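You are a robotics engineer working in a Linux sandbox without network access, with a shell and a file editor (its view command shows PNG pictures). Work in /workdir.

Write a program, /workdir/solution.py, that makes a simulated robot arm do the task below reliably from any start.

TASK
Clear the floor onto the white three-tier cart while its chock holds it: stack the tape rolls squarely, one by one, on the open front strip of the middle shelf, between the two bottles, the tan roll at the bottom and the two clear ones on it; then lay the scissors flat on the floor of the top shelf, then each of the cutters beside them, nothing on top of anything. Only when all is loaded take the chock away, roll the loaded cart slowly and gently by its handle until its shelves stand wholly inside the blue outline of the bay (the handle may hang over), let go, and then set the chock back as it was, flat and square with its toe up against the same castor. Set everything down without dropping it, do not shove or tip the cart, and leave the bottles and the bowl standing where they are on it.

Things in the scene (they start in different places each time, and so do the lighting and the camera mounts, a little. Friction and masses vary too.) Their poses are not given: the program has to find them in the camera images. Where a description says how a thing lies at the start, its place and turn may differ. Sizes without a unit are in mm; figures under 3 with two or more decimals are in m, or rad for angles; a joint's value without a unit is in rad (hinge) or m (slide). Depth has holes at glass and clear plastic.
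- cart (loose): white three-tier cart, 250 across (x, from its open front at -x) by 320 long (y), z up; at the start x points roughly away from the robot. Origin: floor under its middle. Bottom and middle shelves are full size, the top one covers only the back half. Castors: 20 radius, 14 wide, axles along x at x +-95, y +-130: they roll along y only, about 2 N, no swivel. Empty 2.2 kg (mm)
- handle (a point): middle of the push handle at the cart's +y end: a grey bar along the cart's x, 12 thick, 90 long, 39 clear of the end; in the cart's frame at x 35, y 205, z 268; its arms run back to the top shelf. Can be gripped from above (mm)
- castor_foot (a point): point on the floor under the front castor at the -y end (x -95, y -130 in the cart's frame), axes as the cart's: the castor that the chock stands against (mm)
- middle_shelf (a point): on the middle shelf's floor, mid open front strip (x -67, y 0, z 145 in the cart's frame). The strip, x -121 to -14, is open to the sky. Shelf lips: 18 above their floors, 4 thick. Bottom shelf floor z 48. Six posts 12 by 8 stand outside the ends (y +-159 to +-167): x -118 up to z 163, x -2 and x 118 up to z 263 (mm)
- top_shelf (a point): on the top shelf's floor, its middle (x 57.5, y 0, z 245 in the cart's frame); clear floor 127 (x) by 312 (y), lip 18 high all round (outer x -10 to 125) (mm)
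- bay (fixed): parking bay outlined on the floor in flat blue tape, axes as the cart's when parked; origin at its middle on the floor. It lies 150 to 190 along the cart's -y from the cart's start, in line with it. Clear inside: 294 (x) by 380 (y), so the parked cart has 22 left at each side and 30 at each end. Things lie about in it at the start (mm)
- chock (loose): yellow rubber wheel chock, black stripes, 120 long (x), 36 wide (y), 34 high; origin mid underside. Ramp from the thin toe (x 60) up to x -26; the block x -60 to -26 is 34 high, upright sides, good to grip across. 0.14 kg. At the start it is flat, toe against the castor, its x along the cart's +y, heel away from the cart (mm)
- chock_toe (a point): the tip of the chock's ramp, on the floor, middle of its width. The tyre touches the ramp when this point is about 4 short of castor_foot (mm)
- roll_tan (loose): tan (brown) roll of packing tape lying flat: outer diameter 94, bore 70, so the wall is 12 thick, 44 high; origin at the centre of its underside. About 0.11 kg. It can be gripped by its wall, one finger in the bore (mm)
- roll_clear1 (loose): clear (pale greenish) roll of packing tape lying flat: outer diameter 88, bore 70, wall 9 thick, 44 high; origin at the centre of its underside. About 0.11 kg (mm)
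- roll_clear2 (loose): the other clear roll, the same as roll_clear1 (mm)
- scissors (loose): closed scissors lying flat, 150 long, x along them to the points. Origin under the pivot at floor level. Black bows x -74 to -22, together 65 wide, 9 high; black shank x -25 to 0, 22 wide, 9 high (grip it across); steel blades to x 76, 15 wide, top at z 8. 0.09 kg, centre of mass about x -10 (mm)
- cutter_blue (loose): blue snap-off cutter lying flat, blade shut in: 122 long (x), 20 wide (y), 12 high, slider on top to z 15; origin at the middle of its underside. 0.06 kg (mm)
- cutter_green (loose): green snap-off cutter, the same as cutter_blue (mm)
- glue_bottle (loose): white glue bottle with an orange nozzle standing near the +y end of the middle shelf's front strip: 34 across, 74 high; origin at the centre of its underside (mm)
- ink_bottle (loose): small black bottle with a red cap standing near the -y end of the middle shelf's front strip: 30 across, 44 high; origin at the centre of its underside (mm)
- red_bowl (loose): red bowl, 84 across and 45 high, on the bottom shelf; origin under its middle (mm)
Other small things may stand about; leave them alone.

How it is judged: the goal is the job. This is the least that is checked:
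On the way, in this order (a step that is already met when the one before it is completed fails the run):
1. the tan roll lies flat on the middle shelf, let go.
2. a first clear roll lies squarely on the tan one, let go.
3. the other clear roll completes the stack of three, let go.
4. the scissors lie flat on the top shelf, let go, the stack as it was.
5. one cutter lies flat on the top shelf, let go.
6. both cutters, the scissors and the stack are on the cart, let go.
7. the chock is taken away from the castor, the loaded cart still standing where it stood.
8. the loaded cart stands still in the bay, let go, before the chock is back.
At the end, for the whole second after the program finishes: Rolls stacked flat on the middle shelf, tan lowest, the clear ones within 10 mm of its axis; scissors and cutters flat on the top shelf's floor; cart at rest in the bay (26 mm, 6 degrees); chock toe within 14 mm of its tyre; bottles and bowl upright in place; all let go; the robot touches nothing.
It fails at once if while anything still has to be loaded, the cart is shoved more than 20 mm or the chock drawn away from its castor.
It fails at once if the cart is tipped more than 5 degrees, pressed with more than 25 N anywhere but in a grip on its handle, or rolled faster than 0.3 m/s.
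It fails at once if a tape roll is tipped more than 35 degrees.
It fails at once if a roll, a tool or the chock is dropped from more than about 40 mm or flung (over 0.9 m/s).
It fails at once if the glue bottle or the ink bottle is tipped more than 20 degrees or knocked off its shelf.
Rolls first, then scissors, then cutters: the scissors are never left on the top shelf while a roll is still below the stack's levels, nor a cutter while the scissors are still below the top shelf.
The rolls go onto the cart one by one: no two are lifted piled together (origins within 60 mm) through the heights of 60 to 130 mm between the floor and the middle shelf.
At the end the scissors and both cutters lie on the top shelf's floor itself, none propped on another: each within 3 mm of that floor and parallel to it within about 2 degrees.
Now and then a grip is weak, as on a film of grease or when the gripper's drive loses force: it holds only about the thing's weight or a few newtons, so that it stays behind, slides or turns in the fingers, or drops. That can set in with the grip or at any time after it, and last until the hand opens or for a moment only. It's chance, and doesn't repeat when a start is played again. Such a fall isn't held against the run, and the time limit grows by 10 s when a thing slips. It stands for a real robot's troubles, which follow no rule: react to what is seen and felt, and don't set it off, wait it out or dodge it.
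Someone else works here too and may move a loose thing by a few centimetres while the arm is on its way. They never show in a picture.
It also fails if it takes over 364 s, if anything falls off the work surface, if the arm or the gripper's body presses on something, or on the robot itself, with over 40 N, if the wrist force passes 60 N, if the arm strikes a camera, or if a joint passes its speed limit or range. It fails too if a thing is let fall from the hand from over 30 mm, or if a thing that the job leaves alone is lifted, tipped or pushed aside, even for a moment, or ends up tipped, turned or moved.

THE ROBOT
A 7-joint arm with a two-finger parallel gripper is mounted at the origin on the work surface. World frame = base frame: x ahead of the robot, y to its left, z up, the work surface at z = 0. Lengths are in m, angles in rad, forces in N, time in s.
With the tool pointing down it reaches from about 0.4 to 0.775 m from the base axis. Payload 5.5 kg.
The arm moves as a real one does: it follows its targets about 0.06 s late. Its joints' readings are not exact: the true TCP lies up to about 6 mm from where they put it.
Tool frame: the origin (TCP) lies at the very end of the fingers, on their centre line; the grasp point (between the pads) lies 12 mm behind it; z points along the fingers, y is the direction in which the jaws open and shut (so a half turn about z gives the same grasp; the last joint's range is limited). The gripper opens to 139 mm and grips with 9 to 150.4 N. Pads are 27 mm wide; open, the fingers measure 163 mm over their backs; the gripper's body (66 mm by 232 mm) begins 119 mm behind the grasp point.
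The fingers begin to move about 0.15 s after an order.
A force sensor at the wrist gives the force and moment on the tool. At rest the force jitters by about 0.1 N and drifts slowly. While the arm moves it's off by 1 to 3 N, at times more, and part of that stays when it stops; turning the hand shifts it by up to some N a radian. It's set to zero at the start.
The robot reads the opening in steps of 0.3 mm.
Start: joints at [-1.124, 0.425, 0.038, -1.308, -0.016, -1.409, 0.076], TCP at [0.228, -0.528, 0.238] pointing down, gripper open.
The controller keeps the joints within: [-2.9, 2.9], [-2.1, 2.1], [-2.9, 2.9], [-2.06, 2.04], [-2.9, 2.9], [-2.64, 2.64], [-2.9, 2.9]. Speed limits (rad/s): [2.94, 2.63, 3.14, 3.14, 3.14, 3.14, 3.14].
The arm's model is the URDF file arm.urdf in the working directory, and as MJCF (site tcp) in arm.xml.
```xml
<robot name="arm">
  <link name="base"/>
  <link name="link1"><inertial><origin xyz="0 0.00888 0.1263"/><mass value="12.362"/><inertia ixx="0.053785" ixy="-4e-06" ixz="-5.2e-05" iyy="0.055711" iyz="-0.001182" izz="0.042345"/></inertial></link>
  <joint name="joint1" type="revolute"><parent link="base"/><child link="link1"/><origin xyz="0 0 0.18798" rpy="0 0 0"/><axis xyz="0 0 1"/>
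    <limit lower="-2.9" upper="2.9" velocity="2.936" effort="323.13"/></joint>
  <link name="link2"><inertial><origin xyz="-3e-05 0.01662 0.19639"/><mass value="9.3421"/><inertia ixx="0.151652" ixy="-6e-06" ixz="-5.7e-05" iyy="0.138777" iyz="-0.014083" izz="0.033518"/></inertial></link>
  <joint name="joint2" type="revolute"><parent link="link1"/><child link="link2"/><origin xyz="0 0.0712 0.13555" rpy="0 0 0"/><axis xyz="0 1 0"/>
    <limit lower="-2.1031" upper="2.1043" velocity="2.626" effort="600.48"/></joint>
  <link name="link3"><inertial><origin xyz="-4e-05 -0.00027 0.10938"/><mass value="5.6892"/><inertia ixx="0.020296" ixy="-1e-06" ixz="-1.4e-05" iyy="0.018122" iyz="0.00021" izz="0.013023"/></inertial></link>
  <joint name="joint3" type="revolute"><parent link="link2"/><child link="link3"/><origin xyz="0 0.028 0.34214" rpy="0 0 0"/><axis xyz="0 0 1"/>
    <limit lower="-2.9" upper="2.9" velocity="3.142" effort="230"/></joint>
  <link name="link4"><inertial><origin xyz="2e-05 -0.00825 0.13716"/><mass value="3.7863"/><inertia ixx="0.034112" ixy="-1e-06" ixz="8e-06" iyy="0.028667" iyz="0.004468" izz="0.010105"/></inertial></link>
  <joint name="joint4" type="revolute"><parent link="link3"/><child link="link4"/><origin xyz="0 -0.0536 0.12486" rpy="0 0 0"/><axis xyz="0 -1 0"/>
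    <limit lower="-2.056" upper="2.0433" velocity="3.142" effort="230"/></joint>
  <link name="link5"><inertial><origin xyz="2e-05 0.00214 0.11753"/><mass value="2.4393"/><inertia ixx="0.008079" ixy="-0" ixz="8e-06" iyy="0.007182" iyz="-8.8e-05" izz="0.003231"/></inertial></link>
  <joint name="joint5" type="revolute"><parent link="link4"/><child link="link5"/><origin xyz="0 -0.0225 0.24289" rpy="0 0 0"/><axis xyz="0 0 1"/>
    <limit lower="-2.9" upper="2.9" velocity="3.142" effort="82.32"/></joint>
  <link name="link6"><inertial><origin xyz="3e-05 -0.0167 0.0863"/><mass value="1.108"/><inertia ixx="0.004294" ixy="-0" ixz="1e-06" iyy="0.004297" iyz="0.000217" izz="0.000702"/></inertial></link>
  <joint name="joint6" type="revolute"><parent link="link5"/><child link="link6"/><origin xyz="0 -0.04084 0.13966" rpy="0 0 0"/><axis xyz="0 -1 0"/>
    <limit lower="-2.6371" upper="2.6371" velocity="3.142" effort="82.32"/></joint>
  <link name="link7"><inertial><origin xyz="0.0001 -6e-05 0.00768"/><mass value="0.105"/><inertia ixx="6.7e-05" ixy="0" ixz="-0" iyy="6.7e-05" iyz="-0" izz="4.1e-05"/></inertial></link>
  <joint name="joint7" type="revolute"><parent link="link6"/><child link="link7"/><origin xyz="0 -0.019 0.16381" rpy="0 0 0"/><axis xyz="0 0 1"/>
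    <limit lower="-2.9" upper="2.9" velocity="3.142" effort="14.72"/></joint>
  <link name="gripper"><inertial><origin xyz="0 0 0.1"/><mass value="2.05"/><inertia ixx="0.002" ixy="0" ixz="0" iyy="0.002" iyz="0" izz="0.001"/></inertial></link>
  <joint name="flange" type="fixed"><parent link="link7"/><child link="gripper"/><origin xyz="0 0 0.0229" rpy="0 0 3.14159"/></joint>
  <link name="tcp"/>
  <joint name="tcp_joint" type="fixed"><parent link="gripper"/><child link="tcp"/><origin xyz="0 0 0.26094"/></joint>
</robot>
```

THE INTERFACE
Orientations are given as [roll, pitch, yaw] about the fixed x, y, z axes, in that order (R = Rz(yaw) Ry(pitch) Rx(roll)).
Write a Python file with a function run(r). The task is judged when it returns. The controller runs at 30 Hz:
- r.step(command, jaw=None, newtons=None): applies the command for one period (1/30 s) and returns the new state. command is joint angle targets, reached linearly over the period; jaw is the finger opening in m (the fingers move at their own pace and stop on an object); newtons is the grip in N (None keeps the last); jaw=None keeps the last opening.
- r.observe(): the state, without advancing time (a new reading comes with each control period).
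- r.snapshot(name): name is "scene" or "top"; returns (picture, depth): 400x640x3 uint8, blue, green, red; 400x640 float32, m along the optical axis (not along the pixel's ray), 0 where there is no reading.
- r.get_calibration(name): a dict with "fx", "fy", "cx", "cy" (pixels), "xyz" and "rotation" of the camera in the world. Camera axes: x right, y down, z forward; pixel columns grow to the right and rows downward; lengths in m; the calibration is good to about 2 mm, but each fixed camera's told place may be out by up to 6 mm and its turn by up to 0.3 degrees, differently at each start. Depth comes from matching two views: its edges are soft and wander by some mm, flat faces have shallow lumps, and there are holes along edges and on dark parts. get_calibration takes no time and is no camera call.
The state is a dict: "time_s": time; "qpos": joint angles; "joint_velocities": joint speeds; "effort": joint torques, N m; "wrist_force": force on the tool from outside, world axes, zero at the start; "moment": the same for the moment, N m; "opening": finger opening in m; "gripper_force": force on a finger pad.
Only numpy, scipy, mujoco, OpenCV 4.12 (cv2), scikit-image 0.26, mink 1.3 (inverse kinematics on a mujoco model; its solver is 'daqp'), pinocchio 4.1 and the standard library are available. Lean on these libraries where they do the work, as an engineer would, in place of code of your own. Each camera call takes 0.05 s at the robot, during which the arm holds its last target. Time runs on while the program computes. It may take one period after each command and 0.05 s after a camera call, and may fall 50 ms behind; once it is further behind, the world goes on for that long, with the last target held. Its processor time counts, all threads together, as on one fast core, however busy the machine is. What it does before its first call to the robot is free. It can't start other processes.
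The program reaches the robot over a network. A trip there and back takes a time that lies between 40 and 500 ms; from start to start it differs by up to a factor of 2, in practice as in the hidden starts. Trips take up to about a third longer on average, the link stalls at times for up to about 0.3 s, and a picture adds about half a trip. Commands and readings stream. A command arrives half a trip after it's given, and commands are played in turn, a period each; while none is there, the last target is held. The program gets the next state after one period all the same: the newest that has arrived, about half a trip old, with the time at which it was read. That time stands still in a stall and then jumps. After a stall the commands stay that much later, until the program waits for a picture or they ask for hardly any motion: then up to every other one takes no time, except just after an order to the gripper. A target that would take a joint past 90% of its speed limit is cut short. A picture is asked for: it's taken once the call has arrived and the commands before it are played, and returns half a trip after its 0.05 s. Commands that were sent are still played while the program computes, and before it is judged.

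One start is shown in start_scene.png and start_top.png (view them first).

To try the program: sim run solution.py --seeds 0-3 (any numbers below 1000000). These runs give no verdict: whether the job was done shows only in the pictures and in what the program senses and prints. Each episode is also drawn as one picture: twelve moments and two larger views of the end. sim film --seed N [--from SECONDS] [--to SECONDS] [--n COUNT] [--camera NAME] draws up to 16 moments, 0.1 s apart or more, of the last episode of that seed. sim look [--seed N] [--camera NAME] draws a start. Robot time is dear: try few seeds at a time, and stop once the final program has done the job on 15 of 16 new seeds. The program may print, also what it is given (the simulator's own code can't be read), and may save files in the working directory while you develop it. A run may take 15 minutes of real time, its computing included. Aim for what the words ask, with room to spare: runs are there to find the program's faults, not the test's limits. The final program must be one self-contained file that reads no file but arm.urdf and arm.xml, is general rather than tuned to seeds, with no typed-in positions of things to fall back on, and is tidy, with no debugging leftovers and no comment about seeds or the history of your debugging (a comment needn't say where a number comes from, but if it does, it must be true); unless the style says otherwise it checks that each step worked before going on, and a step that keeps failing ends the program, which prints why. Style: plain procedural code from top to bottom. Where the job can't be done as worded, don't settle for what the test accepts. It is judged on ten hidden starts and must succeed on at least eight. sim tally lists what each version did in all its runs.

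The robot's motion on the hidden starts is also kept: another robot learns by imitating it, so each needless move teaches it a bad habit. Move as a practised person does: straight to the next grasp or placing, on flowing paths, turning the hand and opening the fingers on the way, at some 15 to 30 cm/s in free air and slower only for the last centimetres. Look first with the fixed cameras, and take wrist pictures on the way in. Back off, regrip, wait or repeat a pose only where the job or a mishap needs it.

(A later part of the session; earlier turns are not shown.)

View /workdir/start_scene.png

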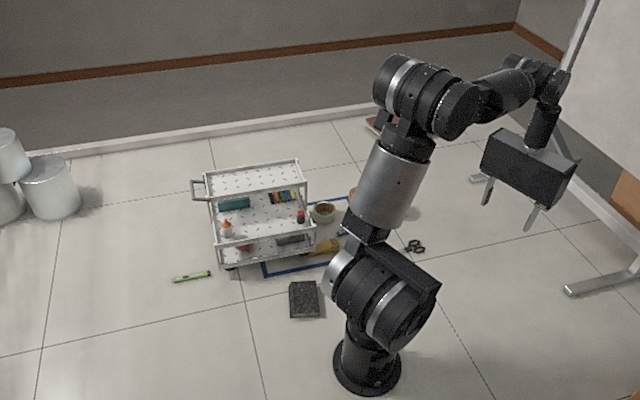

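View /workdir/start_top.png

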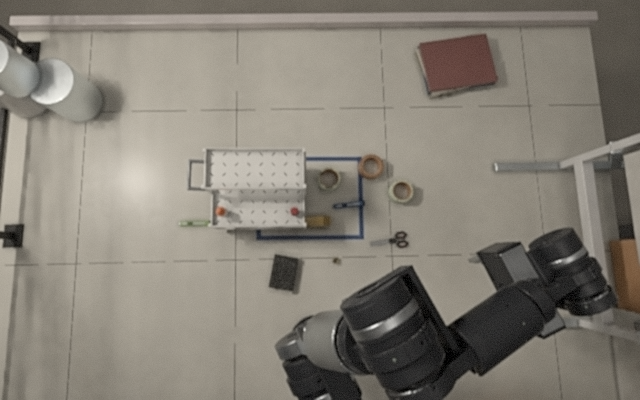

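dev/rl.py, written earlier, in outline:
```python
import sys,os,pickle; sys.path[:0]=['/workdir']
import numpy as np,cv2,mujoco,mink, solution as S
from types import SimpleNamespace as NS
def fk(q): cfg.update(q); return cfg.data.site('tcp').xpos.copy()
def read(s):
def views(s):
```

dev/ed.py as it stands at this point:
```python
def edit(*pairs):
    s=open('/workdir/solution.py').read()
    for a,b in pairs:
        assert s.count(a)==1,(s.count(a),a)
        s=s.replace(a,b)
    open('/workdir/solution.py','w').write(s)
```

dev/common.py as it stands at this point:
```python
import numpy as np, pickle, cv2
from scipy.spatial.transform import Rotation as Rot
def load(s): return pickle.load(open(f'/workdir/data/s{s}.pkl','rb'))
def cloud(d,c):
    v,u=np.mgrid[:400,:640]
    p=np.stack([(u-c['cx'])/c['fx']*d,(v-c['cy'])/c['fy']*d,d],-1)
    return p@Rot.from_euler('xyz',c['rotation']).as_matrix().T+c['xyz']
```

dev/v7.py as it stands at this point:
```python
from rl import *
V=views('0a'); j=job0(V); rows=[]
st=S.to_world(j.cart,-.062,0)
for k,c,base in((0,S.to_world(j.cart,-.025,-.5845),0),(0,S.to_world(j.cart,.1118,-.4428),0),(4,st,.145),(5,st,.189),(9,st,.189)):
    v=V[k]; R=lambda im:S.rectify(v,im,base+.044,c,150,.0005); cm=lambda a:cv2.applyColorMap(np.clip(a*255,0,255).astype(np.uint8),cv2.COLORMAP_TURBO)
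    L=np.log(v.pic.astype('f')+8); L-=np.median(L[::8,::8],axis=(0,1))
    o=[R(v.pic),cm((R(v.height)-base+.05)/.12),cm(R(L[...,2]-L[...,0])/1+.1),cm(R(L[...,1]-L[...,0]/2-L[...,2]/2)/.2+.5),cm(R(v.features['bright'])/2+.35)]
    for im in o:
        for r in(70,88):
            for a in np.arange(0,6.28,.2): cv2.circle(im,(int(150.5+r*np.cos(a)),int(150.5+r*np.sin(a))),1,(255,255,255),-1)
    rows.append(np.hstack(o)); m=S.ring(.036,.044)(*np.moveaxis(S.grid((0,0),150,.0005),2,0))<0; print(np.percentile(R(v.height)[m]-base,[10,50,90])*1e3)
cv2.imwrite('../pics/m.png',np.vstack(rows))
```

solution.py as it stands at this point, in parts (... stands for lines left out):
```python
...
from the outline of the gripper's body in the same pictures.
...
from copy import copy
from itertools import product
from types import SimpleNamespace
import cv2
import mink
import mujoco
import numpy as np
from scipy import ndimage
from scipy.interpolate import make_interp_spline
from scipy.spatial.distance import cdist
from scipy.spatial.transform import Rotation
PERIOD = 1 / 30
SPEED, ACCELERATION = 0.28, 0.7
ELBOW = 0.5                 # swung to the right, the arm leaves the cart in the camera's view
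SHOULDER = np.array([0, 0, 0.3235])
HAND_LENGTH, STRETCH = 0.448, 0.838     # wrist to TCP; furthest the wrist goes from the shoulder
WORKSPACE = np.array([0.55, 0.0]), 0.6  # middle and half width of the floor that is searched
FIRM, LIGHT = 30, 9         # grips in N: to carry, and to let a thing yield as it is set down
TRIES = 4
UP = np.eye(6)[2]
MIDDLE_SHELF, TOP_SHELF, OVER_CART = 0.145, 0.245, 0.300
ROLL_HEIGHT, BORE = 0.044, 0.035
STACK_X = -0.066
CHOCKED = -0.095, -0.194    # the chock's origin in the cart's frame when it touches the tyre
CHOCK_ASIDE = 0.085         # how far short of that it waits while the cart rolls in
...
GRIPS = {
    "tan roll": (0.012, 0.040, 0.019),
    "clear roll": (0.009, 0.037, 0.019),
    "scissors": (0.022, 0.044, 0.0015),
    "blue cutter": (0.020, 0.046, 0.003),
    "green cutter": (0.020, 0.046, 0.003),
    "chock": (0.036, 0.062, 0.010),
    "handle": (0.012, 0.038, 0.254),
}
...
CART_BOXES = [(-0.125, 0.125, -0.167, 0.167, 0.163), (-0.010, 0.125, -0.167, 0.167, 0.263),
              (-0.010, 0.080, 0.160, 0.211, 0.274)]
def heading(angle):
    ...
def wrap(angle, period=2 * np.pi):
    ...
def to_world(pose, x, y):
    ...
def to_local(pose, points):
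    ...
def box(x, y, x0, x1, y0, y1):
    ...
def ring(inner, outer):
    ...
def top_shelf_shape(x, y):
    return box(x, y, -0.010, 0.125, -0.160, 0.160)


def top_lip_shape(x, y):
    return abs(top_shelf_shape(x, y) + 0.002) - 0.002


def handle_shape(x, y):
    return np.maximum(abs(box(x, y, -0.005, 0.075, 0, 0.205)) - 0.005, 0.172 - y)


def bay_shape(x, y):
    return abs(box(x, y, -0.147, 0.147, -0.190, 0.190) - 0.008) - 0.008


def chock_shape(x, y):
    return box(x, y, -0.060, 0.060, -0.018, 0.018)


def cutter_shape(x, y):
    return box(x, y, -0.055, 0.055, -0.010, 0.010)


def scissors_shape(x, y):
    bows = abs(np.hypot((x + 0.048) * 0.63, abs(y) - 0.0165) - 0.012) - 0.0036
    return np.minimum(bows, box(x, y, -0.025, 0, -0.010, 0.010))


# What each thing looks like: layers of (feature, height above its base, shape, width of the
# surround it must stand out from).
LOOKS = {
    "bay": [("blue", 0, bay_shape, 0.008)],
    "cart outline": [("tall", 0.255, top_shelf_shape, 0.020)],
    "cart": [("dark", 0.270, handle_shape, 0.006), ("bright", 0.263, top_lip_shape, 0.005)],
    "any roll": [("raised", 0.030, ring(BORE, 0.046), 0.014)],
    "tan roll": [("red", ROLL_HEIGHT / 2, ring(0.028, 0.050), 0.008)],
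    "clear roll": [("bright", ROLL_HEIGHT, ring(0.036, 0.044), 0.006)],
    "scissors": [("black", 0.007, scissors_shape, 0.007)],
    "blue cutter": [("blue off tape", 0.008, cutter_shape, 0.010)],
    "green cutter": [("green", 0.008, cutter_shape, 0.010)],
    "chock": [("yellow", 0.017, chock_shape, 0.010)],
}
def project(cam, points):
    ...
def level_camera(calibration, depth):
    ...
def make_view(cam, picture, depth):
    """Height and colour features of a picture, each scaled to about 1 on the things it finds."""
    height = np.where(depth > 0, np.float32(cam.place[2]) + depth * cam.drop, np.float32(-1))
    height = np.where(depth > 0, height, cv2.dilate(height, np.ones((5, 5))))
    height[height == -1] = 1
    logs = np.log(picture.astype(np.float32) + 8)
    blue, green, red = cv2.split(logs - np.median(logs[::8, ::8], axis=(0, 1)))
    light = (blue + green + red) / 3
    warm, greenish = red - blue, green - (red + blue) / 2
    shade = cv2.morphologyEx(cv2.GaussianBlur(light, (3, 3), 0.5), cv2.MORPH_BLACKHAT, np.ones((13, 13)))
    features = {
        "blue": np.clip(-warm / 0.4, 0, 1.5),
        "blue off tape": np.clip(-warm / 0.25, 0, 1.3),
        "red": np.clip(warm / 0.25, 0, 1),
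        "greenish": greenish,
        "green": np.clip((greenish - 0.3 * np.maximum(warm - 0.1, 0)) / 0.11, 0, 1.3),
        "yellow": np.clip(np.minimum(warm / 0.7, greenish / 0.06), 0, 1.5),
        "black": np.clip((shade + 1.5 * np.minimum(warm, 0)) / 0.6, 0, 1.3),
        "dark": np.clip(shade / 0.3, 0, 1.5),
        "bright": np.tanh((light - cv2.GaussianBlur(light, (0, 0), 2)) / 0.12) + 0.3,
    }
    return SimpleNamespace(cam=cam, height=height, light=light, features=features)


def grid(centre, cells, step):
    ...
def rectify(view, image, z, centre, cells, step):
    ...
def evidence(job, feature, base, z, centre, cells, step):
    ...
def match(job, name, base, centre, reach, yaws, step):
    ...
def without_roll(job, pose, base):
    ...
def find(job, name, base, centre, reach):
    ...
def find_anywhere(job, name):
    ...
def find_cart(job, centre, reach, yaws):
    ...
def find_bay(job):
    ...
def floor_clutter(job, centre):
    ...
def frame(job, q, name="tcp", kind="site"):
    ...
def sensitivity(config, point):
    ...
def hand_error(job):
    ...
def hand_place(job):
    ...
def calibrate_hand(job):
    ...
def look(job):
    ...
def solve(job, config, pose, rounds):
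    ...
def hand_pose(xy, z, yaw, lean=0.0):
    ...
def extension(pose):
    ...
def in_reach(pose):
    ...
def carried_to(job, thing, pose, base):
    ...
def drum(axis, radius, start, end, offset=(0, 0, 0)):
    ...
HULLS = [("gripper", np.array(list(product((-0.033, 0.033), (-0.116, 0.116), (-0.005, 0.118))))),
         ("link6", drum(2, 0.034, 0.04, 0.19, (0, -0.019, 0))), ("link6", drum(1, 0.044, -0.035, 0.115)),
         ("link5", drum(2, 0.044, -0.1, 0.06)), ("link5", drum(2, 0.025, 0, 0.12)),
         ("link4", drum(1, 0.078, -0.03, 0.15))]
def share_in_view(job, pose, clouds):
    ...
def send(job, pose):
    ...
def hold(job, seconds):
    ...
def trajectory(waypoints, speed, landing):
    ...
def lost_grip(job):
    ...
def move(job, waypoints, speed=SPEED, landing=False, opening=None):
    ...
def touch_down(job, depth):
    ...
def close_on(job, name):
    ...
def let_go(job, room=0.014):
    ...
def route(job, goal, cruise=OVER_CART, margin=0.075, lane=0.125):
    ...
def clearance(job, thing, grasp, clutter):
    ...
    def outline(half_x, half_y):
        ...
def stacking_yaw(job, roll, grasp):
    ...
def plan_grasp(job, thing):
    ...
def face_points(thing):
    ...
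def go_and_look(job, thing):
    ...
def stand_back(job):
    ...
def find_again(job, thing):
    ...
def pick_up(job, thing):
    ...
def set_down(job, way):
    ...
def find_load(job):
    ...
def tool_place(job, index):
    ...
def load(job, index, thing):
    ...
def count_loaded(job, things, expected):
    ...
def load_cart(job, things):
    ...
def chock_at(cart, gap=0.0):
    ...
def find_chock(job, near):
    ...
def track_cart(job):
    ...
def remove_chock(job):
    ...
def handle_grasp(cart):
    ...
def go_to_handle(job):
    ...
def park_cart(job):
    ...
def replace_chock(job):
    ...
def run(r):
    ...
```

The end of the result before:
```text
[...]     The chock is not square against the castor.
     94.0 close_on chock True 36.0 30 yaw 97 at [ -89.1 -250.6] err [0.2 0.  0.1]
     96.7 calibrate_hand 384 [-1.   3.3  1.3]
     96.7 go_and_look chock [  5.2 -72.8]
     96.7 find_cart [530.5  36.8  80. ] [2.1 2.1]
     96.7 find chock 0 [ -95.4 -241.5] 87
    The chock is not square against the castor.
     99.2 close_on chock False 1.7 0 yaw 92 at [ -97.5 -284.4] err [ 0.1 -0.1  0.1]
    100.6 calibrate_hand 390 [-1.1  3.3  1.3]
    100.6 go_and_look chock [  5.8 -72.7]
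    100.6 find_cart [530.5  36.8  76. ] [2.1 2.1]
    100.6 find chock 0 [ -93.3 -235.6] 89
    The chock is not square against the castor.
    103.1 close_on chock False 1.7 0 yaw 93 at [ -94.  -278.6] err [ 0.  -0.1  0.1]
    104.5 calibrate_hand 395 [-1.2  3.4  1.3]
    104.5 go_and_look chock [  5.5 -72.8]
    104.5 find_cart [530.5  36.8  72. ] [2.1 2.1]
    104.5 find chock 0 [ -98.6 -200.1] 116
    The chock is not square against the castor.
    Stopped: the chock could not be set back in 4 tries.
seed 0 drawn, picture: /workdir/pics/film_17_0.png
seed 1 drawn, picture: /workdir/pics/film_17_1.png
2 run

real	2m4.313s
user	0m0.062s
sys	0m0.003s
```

```bash
cd /workdir/dev; cp ../data/r0.pkl ../data/r0b.pkl; cp ../data/r1.pkl ../data/r1b.pkl; python rl.py pics 0; cat > plot.py <<'E'
from rl import *
rows=[]
for s in sys.argv[1:]:
    L=[l for l in read(s) if l[0]=='step']; t=np.array([l[4]['time_s'] for l in L]); F=np.array([l[4]['wrist_force'] for l in L]); P=np.array([fk(l[4]['qpos']) for l in L])
    im=np.full((330,1900,3),255,np.uint8); X=lambda t:(t*1880/max(100,L[-1][4]['time_s']))
    for f in(-20,-10,0,10,20,30): cv2.line(im,(0,210-f*5),(1900,210-f*5),(210,)*3); cv2.putText(im,str(f),(0,210-f*5),0,.4,0)
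    for k in range(0,int(t[-1]),5): cv2.putText(im,str(k),(int(X(k)),325),0,.4,0)
    for y,c in((P[:,2]*100,(170,170,170)),(np.array([l[4]['gripper_force'] for l in L]),(0,200,255)),(F[:,0],(0,0,255)),(F[:,1],(0,160,0)),(F[:,2],(255,0,0))): cv2.polylines(im,[np.int32(np.c_[X(t),210-y*5])],0,c)
    cv2.putText(im,s,(30,20),0,.7,0); rows.append(im)
cv2.imwrite('/workdir/pics/m2.png',np.vstack(rows))
E
python plot.py 0 1
```

View /workdir/pics/m.png

View /workdir/pics/m2.png

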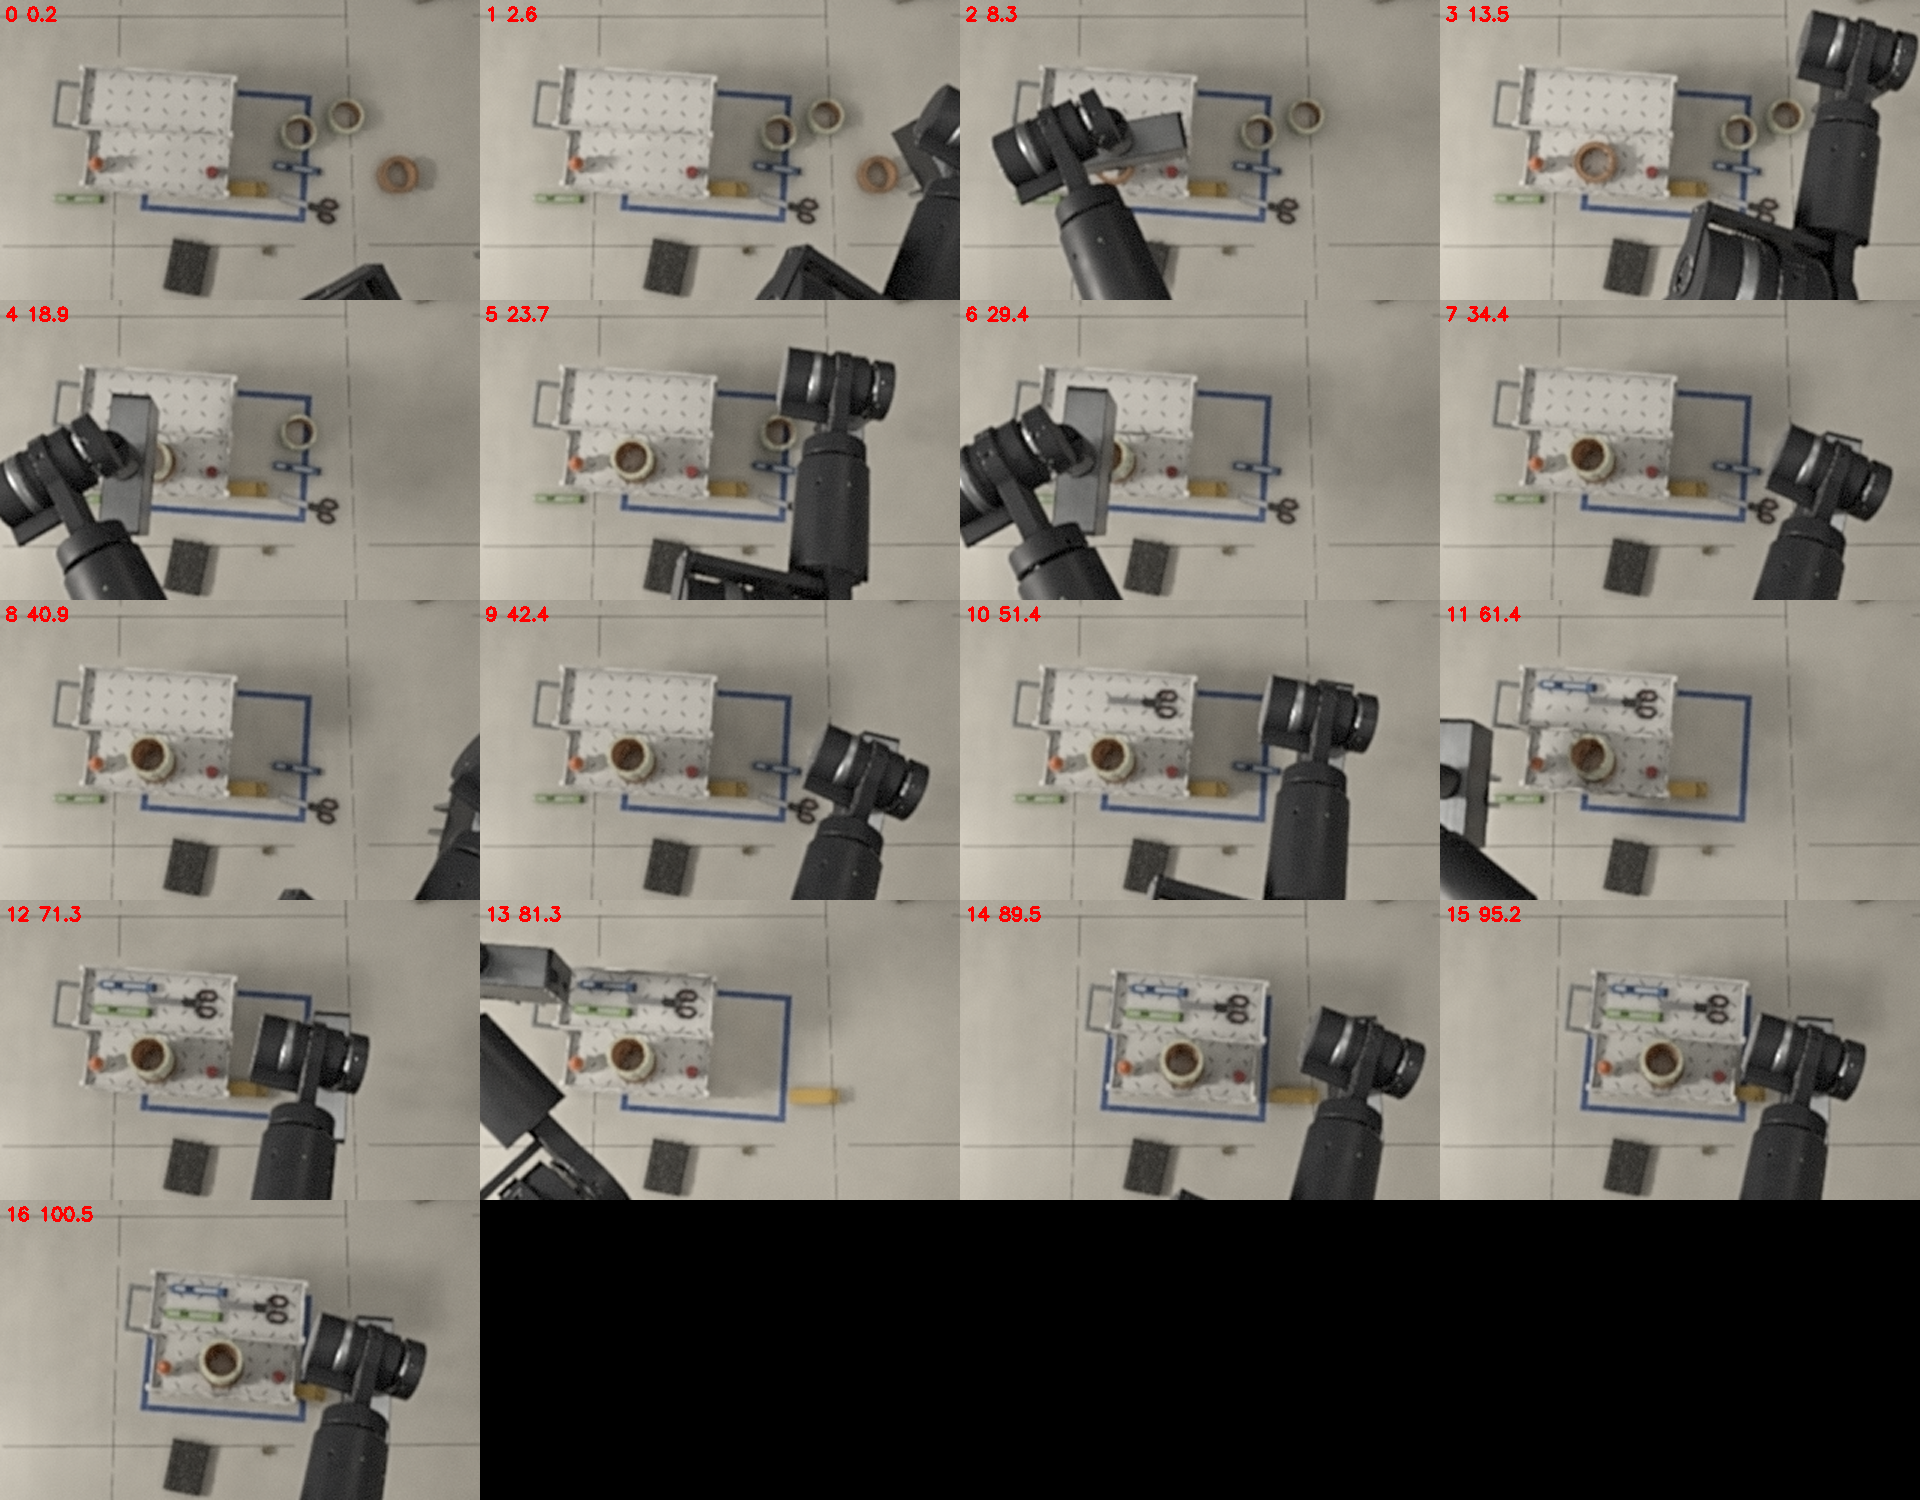

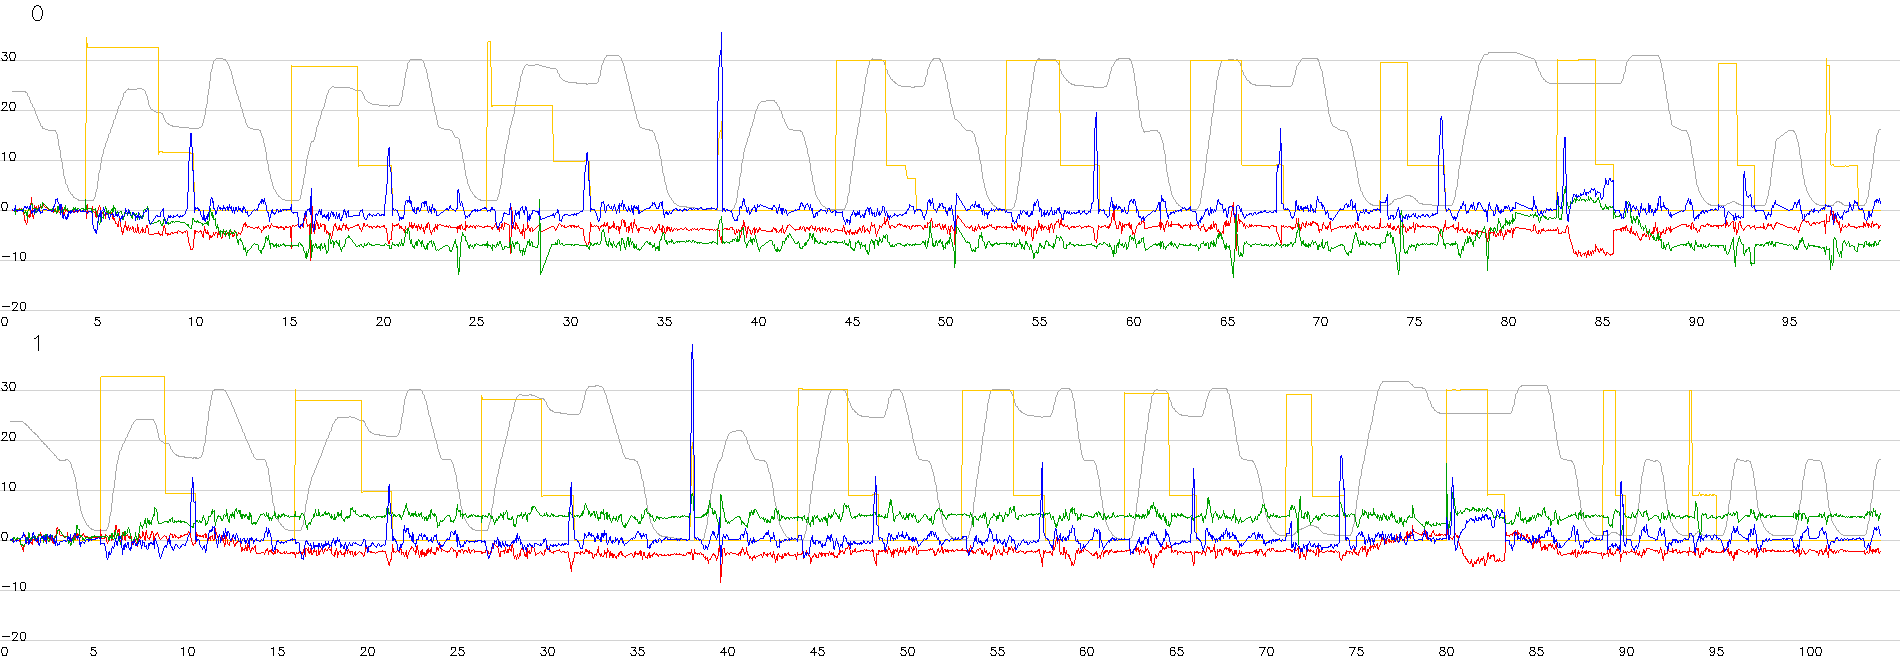

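```bash
cd /workdir/dev; python rl.py log 1 38.0 38.9; python - <<'E'
from ed import edit
edit(('''def cutter_shape''','''def heel_shape(x, y):
    return np.where(x < 0, chock_shape(x, y), 1)


def cutter_shape'''),
('''def handle_shape''','''def middle_lip_shape(x, y):
    return np.where(x < -0.02, abs(box(x, y, -0.123, 0.123, -0.158, 0.158)) - 0.002, 1)


def handle_shape'''),
('''("bright", 0.263, top_lip_shape, 0.005)],''','''("bright", 0.263, top_lip_shape, 0.005),
             ("bright", 0.163, middle_lip_shape, 0.005)],'''),
('''    "chock": [("yellow", 0.017, chock_shape, 0.010)],
''','''    "whole chock": [("yellow", 0.017, chock_shape, 0.010)],
    "chock": [("warm", 0.030, heel_shape, 0.010)],
'''),('''        "greenish": greenish,
''','''        "warm": np.maximum(warm / 0.7, 0),
        "greenish": greenish,
'''))
E
cat > v8.py <<'E'
from rl import *
from common import load
A={'tan roll':[],'clear roll':[]}
for s in range(12):
  for k in (0,1):
    D=load(s); pic,d=D['top'][k]; j=job0([S.make_view(S.level_camera(D['top_cal'],d),pic,d)]); dy=j.cart[2]-j.bay[2]; j.cart[2]=j.bay[2]
    h=S.chock_at(j.cart).pose; p,sc=S.match(j,'chock',0,h,.03,h[2]+np.linspace(-.15,.15,11),.001)
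    if k==0: print(s,round(dy*1e3),S.to_local(j.bay,j.cart)*1e3,S.to_local(j.cart,p)*1e3,round(np.degrees(p[2]-h[2])),round(sc,2))
    for t in S.find_load(j)[:3]:
        q,_=S.match(j,'any roll',0,t.pose,.008,[0],.001); A[t.name].append((t.pose-q)[:2]*1e3)
for n in A: print(n,np.mean(A[n],0),np.std(A[n],0))
for s in ('0b','1b'):
    V=views(s); j=job0(V); j.cart[2]=j.bay[2]
    for i in range(11,len(V)):
        j.view=V[i]; j.cart[2]=j.bay[2]; S.track_cart(j); dy=j.cart[2]-j.bay[2]; j.cart[2]=j.bay[2]
        h=S.chock_at(j.cart).pose; w,s0=S.match(j,'whole chock',0,h,.3,[h[2]],.004); p,sc=S.match(j,'chock',0,w,.03,h[2]+np.linspace(-.15,.15,11),.001)
        print(s,i,round(dy*1e3),S.to_local(j.bay,j.cart)*1e3,S.to_local(j.cart,w)*1e3,round(s0,2),S.to_local(j.cart,p)*1e3,round(np.degrees(p[2]-h[2])),round(sc,2))
    for i in (2,4,6,11,13):
        v=V[i]; cfg.update(v.state['qpos']); T=cfg.get_transform_frame_to_world('tcp','site').as_matrix()
        P=np.array([(x,y,-.265) for x in np.linspace(-.018,.018,9) for y in np.r_[np.linspace(-.095,-.05,15),np.linspace(.05,.095,15)]])@T[:3,:3].T+T[:3,3]
        e=S.ndimage.map_coordinates(v.height,S.project(v.cam,P).T[::-1],order=0)-P[:,2]; e=e[abs(e)<.015]; print(' top',len(e),np.median(e)*1e3)
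V=views('0b'); o=[]
for i in(3,7,12,15):
    v=V[i]; M=np.zeros((400,640),np.uint8); cfg.update(v.state['qpos'])
    for b,P in S.HULLS:
        T=cfg.get_transform_frame_to_world(b,'body').as_matrix(); cv2.fillConvexPoly(M,cv2.convexHull(S.project(v.cam,P@T[:3,:3].T+T[:3,3]).astype(np.int32)),1)
    im=v.pic.copy(); im[v.height>.32,0]=200; im[M!=cv2.erode(M,np.ones((3,3)))]=(0,0,255); o.append(cv2.resize(im[80:380,250:490],None,fx=2,fy=2))
cv2.imwrite('../pics/m.png',np.hstack(o))
E
python v8.py
```

View /workdir/pics/m.png

```text
38.00 [ 357.7 -244.5    0. ] [ 357.7 -244.6    0.9] [-2.9  4.8  0.1] 44 9 43.9 0.0
38.03 [ 357.7 -244.5   -0.2] [ 357.7 -244.6    0.7] [-3.   4.7  0.1] 44 9 43.9 0.0
38.07 [ 357.7 -244.5   -0.4] [ 357.7 -244.6    0.5] [-3.   4.8  0. ] 44 9 43.9 0.0
38.09 [ 357.7 -244.5   -0.6] [ 357.7 -244.6    0.3] [-3.   4.7  0. ] 44 9 43.9 0.0
38.12 [ 357.7 -244.5   -0.8] [ 357.7 -244.6    0.1] [-3.   4.7  0.1] 44 9 43.9 0.0
38.17 [ 357.7 -244.5   -1. ] [ 357.7 -244.6   -0.1] [-2.8  4.7  0.1] 44 9 43.9 0.0
38.19 [ 357.7 -244.5   -1.2] [ 357.7 -244.6   -0.3] [-2.9  4.7 -0.1] 44 9 43.9 0.0
38.23 [ 357.7 -244.5   -1.4] [ 357.7 -244.5   -0.5] [-2.6  4.7 -0.1] 44 9 43.9 0.0
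38.27 [ 357.7 -244.5   -1.6] [ 357.7 -244.5   -0.7] [-2.6  4.7  0. ] 44 9 43.9 0.0
38.29 [ 357.7 -244.5   -1.8] [ 357.7 -244.5   -0.9] [-2.5  4.5  0. ] 44 9 43.9 0.0
38.33 [ 357.7 -244.5   -2. ] [ 357.7 -244.5   -1.1] [-2.7  4.5  0.2] 44 9 43.9 0.0
38.36 [ 357.7 -244.5   -2.2] [ 357.7 -244.5   -1.3] [-2.5  4.4  0.2] 44 9 43.9 0.0
38.39 [ 357.7 -244.5   -2.4] [ 357.7 -244.5   -1.4] [-2.9  5.7 10.4] 44 9 43.9 5.3
38.43 [ 357.7 -244.5   -1. ] [ 357.7 -244.5   -1.5] [-2.2  8.4 32.2] 44 9 43.9 16.1
38.46 [ 357.7 -244.5    0.2] [ 357.7 -244.5   -1.5] [-2.   9.  36.8] 44 9 43.9 18.4
38.49 [ 357.7 -244.5    0.2] [ 357.7 -244.5   -1.6] [-3.2  9.3 38.2] 0.0 30 43.9 19.1
38.52 [ 357.7 -244.5    0.2] [ 357.7 -244.5   -1.6] [-3.9  9.2 39.2] 64 30 43.9 19.5
38.56 [ 357.7 -244.5    0.2] [ 357.7 -244.5   -1.5] [-3.9  8.3 33.6] 64 30 43.9 17.0
38.59 [ 357.7 -244.5    0.2] [ 357.7 -244.4   -1.3] [-1.9  3.2  0.6] 64 30 43.9 0.5
38.62 [ 357.7 -244.5    0.2] [ 357.7 -244.4   -1. ] [-2.4  4.1  0.5] 64 30 43.9 0.0
38.66 [ 357.7 -244.5    0.2] [ 357.7 -244.3   -0.8] [-2.6  4.6  0.4] 64 30 43.9 0.0
38.70 [ 357.7 -244.5    0.2] [ 357.7 -244.3   -0.8] [-2.5  4.5  0.3] 64 30 43.9 0.0
38.73 [ 357.7 -244.5    0.2] [ 357.6 -244.3   -0.8] [-2.7  4.6  0.1] 64 30 43.6 0.0
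38.77 [ 357.7 -244.5    0.2] [ 357.4 -244.2   -0.8] [-2.8  4.6  0.4] 64 30 41.8 0.0
38.79 [ 357.7 -244.5    0.2] [ 357.4 -244.2   -0.8] [-2.7  4.4  0.5] 64 30 45.3 0.0
38.83 [ 357.7 -244.5    0.2] [ 357.2 -244.2   -0.7] [-2.7  4.5  0.3] 64 30 54.2 0.0
38.86 [ 357.7 -244.5    0.4] [ 357.2 -244.2   -0.7] [-2.8  4.5  0.1] 64 30 58.3 0.0
38.90 [ 357.7 -244.5    1. ] [ 357.1 -244.2   -0.7] [-2.8  4.5 -0. ] 64 30 61.4 0.0
0 -13 [  2.  153.4] [ -94.5 -200. ] 0 0.44
1 -3 [  2.2 172.9] [ -99.2 -196.7] 2 0.46
2 0 [  0.5 162.5] [ -97.6 -200.2] 0 0.42
3 -3 [  2.1 174.5] [ -98.1 -201. ] 2 0.4
4 -4 [  2.  173.1] [ -99.8 -197.3] 3 0.39
5 0 [ -0.2 174.5] [ -97.7 -202.1] 2 0.46
6 -3 [  0.6 165.5] [ -94.9 -203. ] -2 0.35
7 0 [  0.6 155. ] [ -93.8 -198. ] 0 0.44
8 0 [  0.3 176. ] [ -96.3 -199.9] 0 0.43
9 -3 [  1.4 154.9] [ -95.3 -202. ] 0 0.4
10 0 [  0.6 185.1] [ -95.6 -201. ] 3 0.3
11 10 [ -0.5 153.5] [ -98.5 -200.3] 3 0.39
tan roll [ 1.7 -1.5] [2.1 1.5]
clear roll [0.2 1.1] [1.8 1.8]
0b 11 0 [  1.  153.3] [ -93.5 -213.9] 0.35 [ -94.6 -199. ] 2 0.45
0b 12 -8 [  1.  153.3] [ -93.8 -210. ] 0.23 [ -94.1 -179.9] -9 0.27
0b 13 -4 [  2.  153.4] [ -97.3 -426.8] 0.44 [ -97.3 -427.8] 5 0.44
0b 14 -19 [1.5 1.9] [ -92.9 -274.1] 0.42 [ -94.2 -270.2] 2 0.39
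0b 15 -15 [1.4 2.9] [ -94.7 -198. ] 0.2 [ -95.4 -189. ] -3 0.34
0b 16 -25 [2.3 4. ] [ -94.7 -198. ] 0.21 [ -93.3 -189.9] -5 0.32
 top 135 -2.65793441546075
 top 223 -0.18507015423940842
 top 249 -1.2831785646320037
 top 170 0.3568045150543486
 top 184 -6.032150189740015
1b 11 -4 [  1.2 173. ] [ -96.2 -210. ] 0.38 [ -98.3 -197.8] 2 0.46
1b 12 -4 [  1.2 173. ] [ -95.6 -202. ] 0.33 [ -97.9 -192.8] -2 0.4
1b 13 4 [  1.2 173. ] [ -98.2 -450.5] 0.43 [ -99.3 -451.4] 3 0.42
1b 14 -4 [1.4 1.5] [ -97.3 -278.1] 0.4 [-100.  -273.9] 9 0.37
1b 15 -7 [1.4 1.5] [ -91.9 -206.3] 0.26 [ -92.7 -190.2] 2 0.41
1b 16 -4 [1.4 1.5] [ -91.9 -206.3] 0.25 [ -93.7 -190.1] 0 0.42
1b 17 -4 [1.4 1.5] [ -91.3 -198.3] 0.23 [ -93.5 -187.1] 0 0.41
1b 18 -7 [1.4 1.5] [ -91.6 -202.3] 0.24 [ -94.4 -186. ] 5 0.4
 top 135 -3.6270541257439337
 top 270 -2.663553130347329
 top 270 -2.700486857986295
 top 162 -2.986406742226583
 top 162 -4.471842771852863
```

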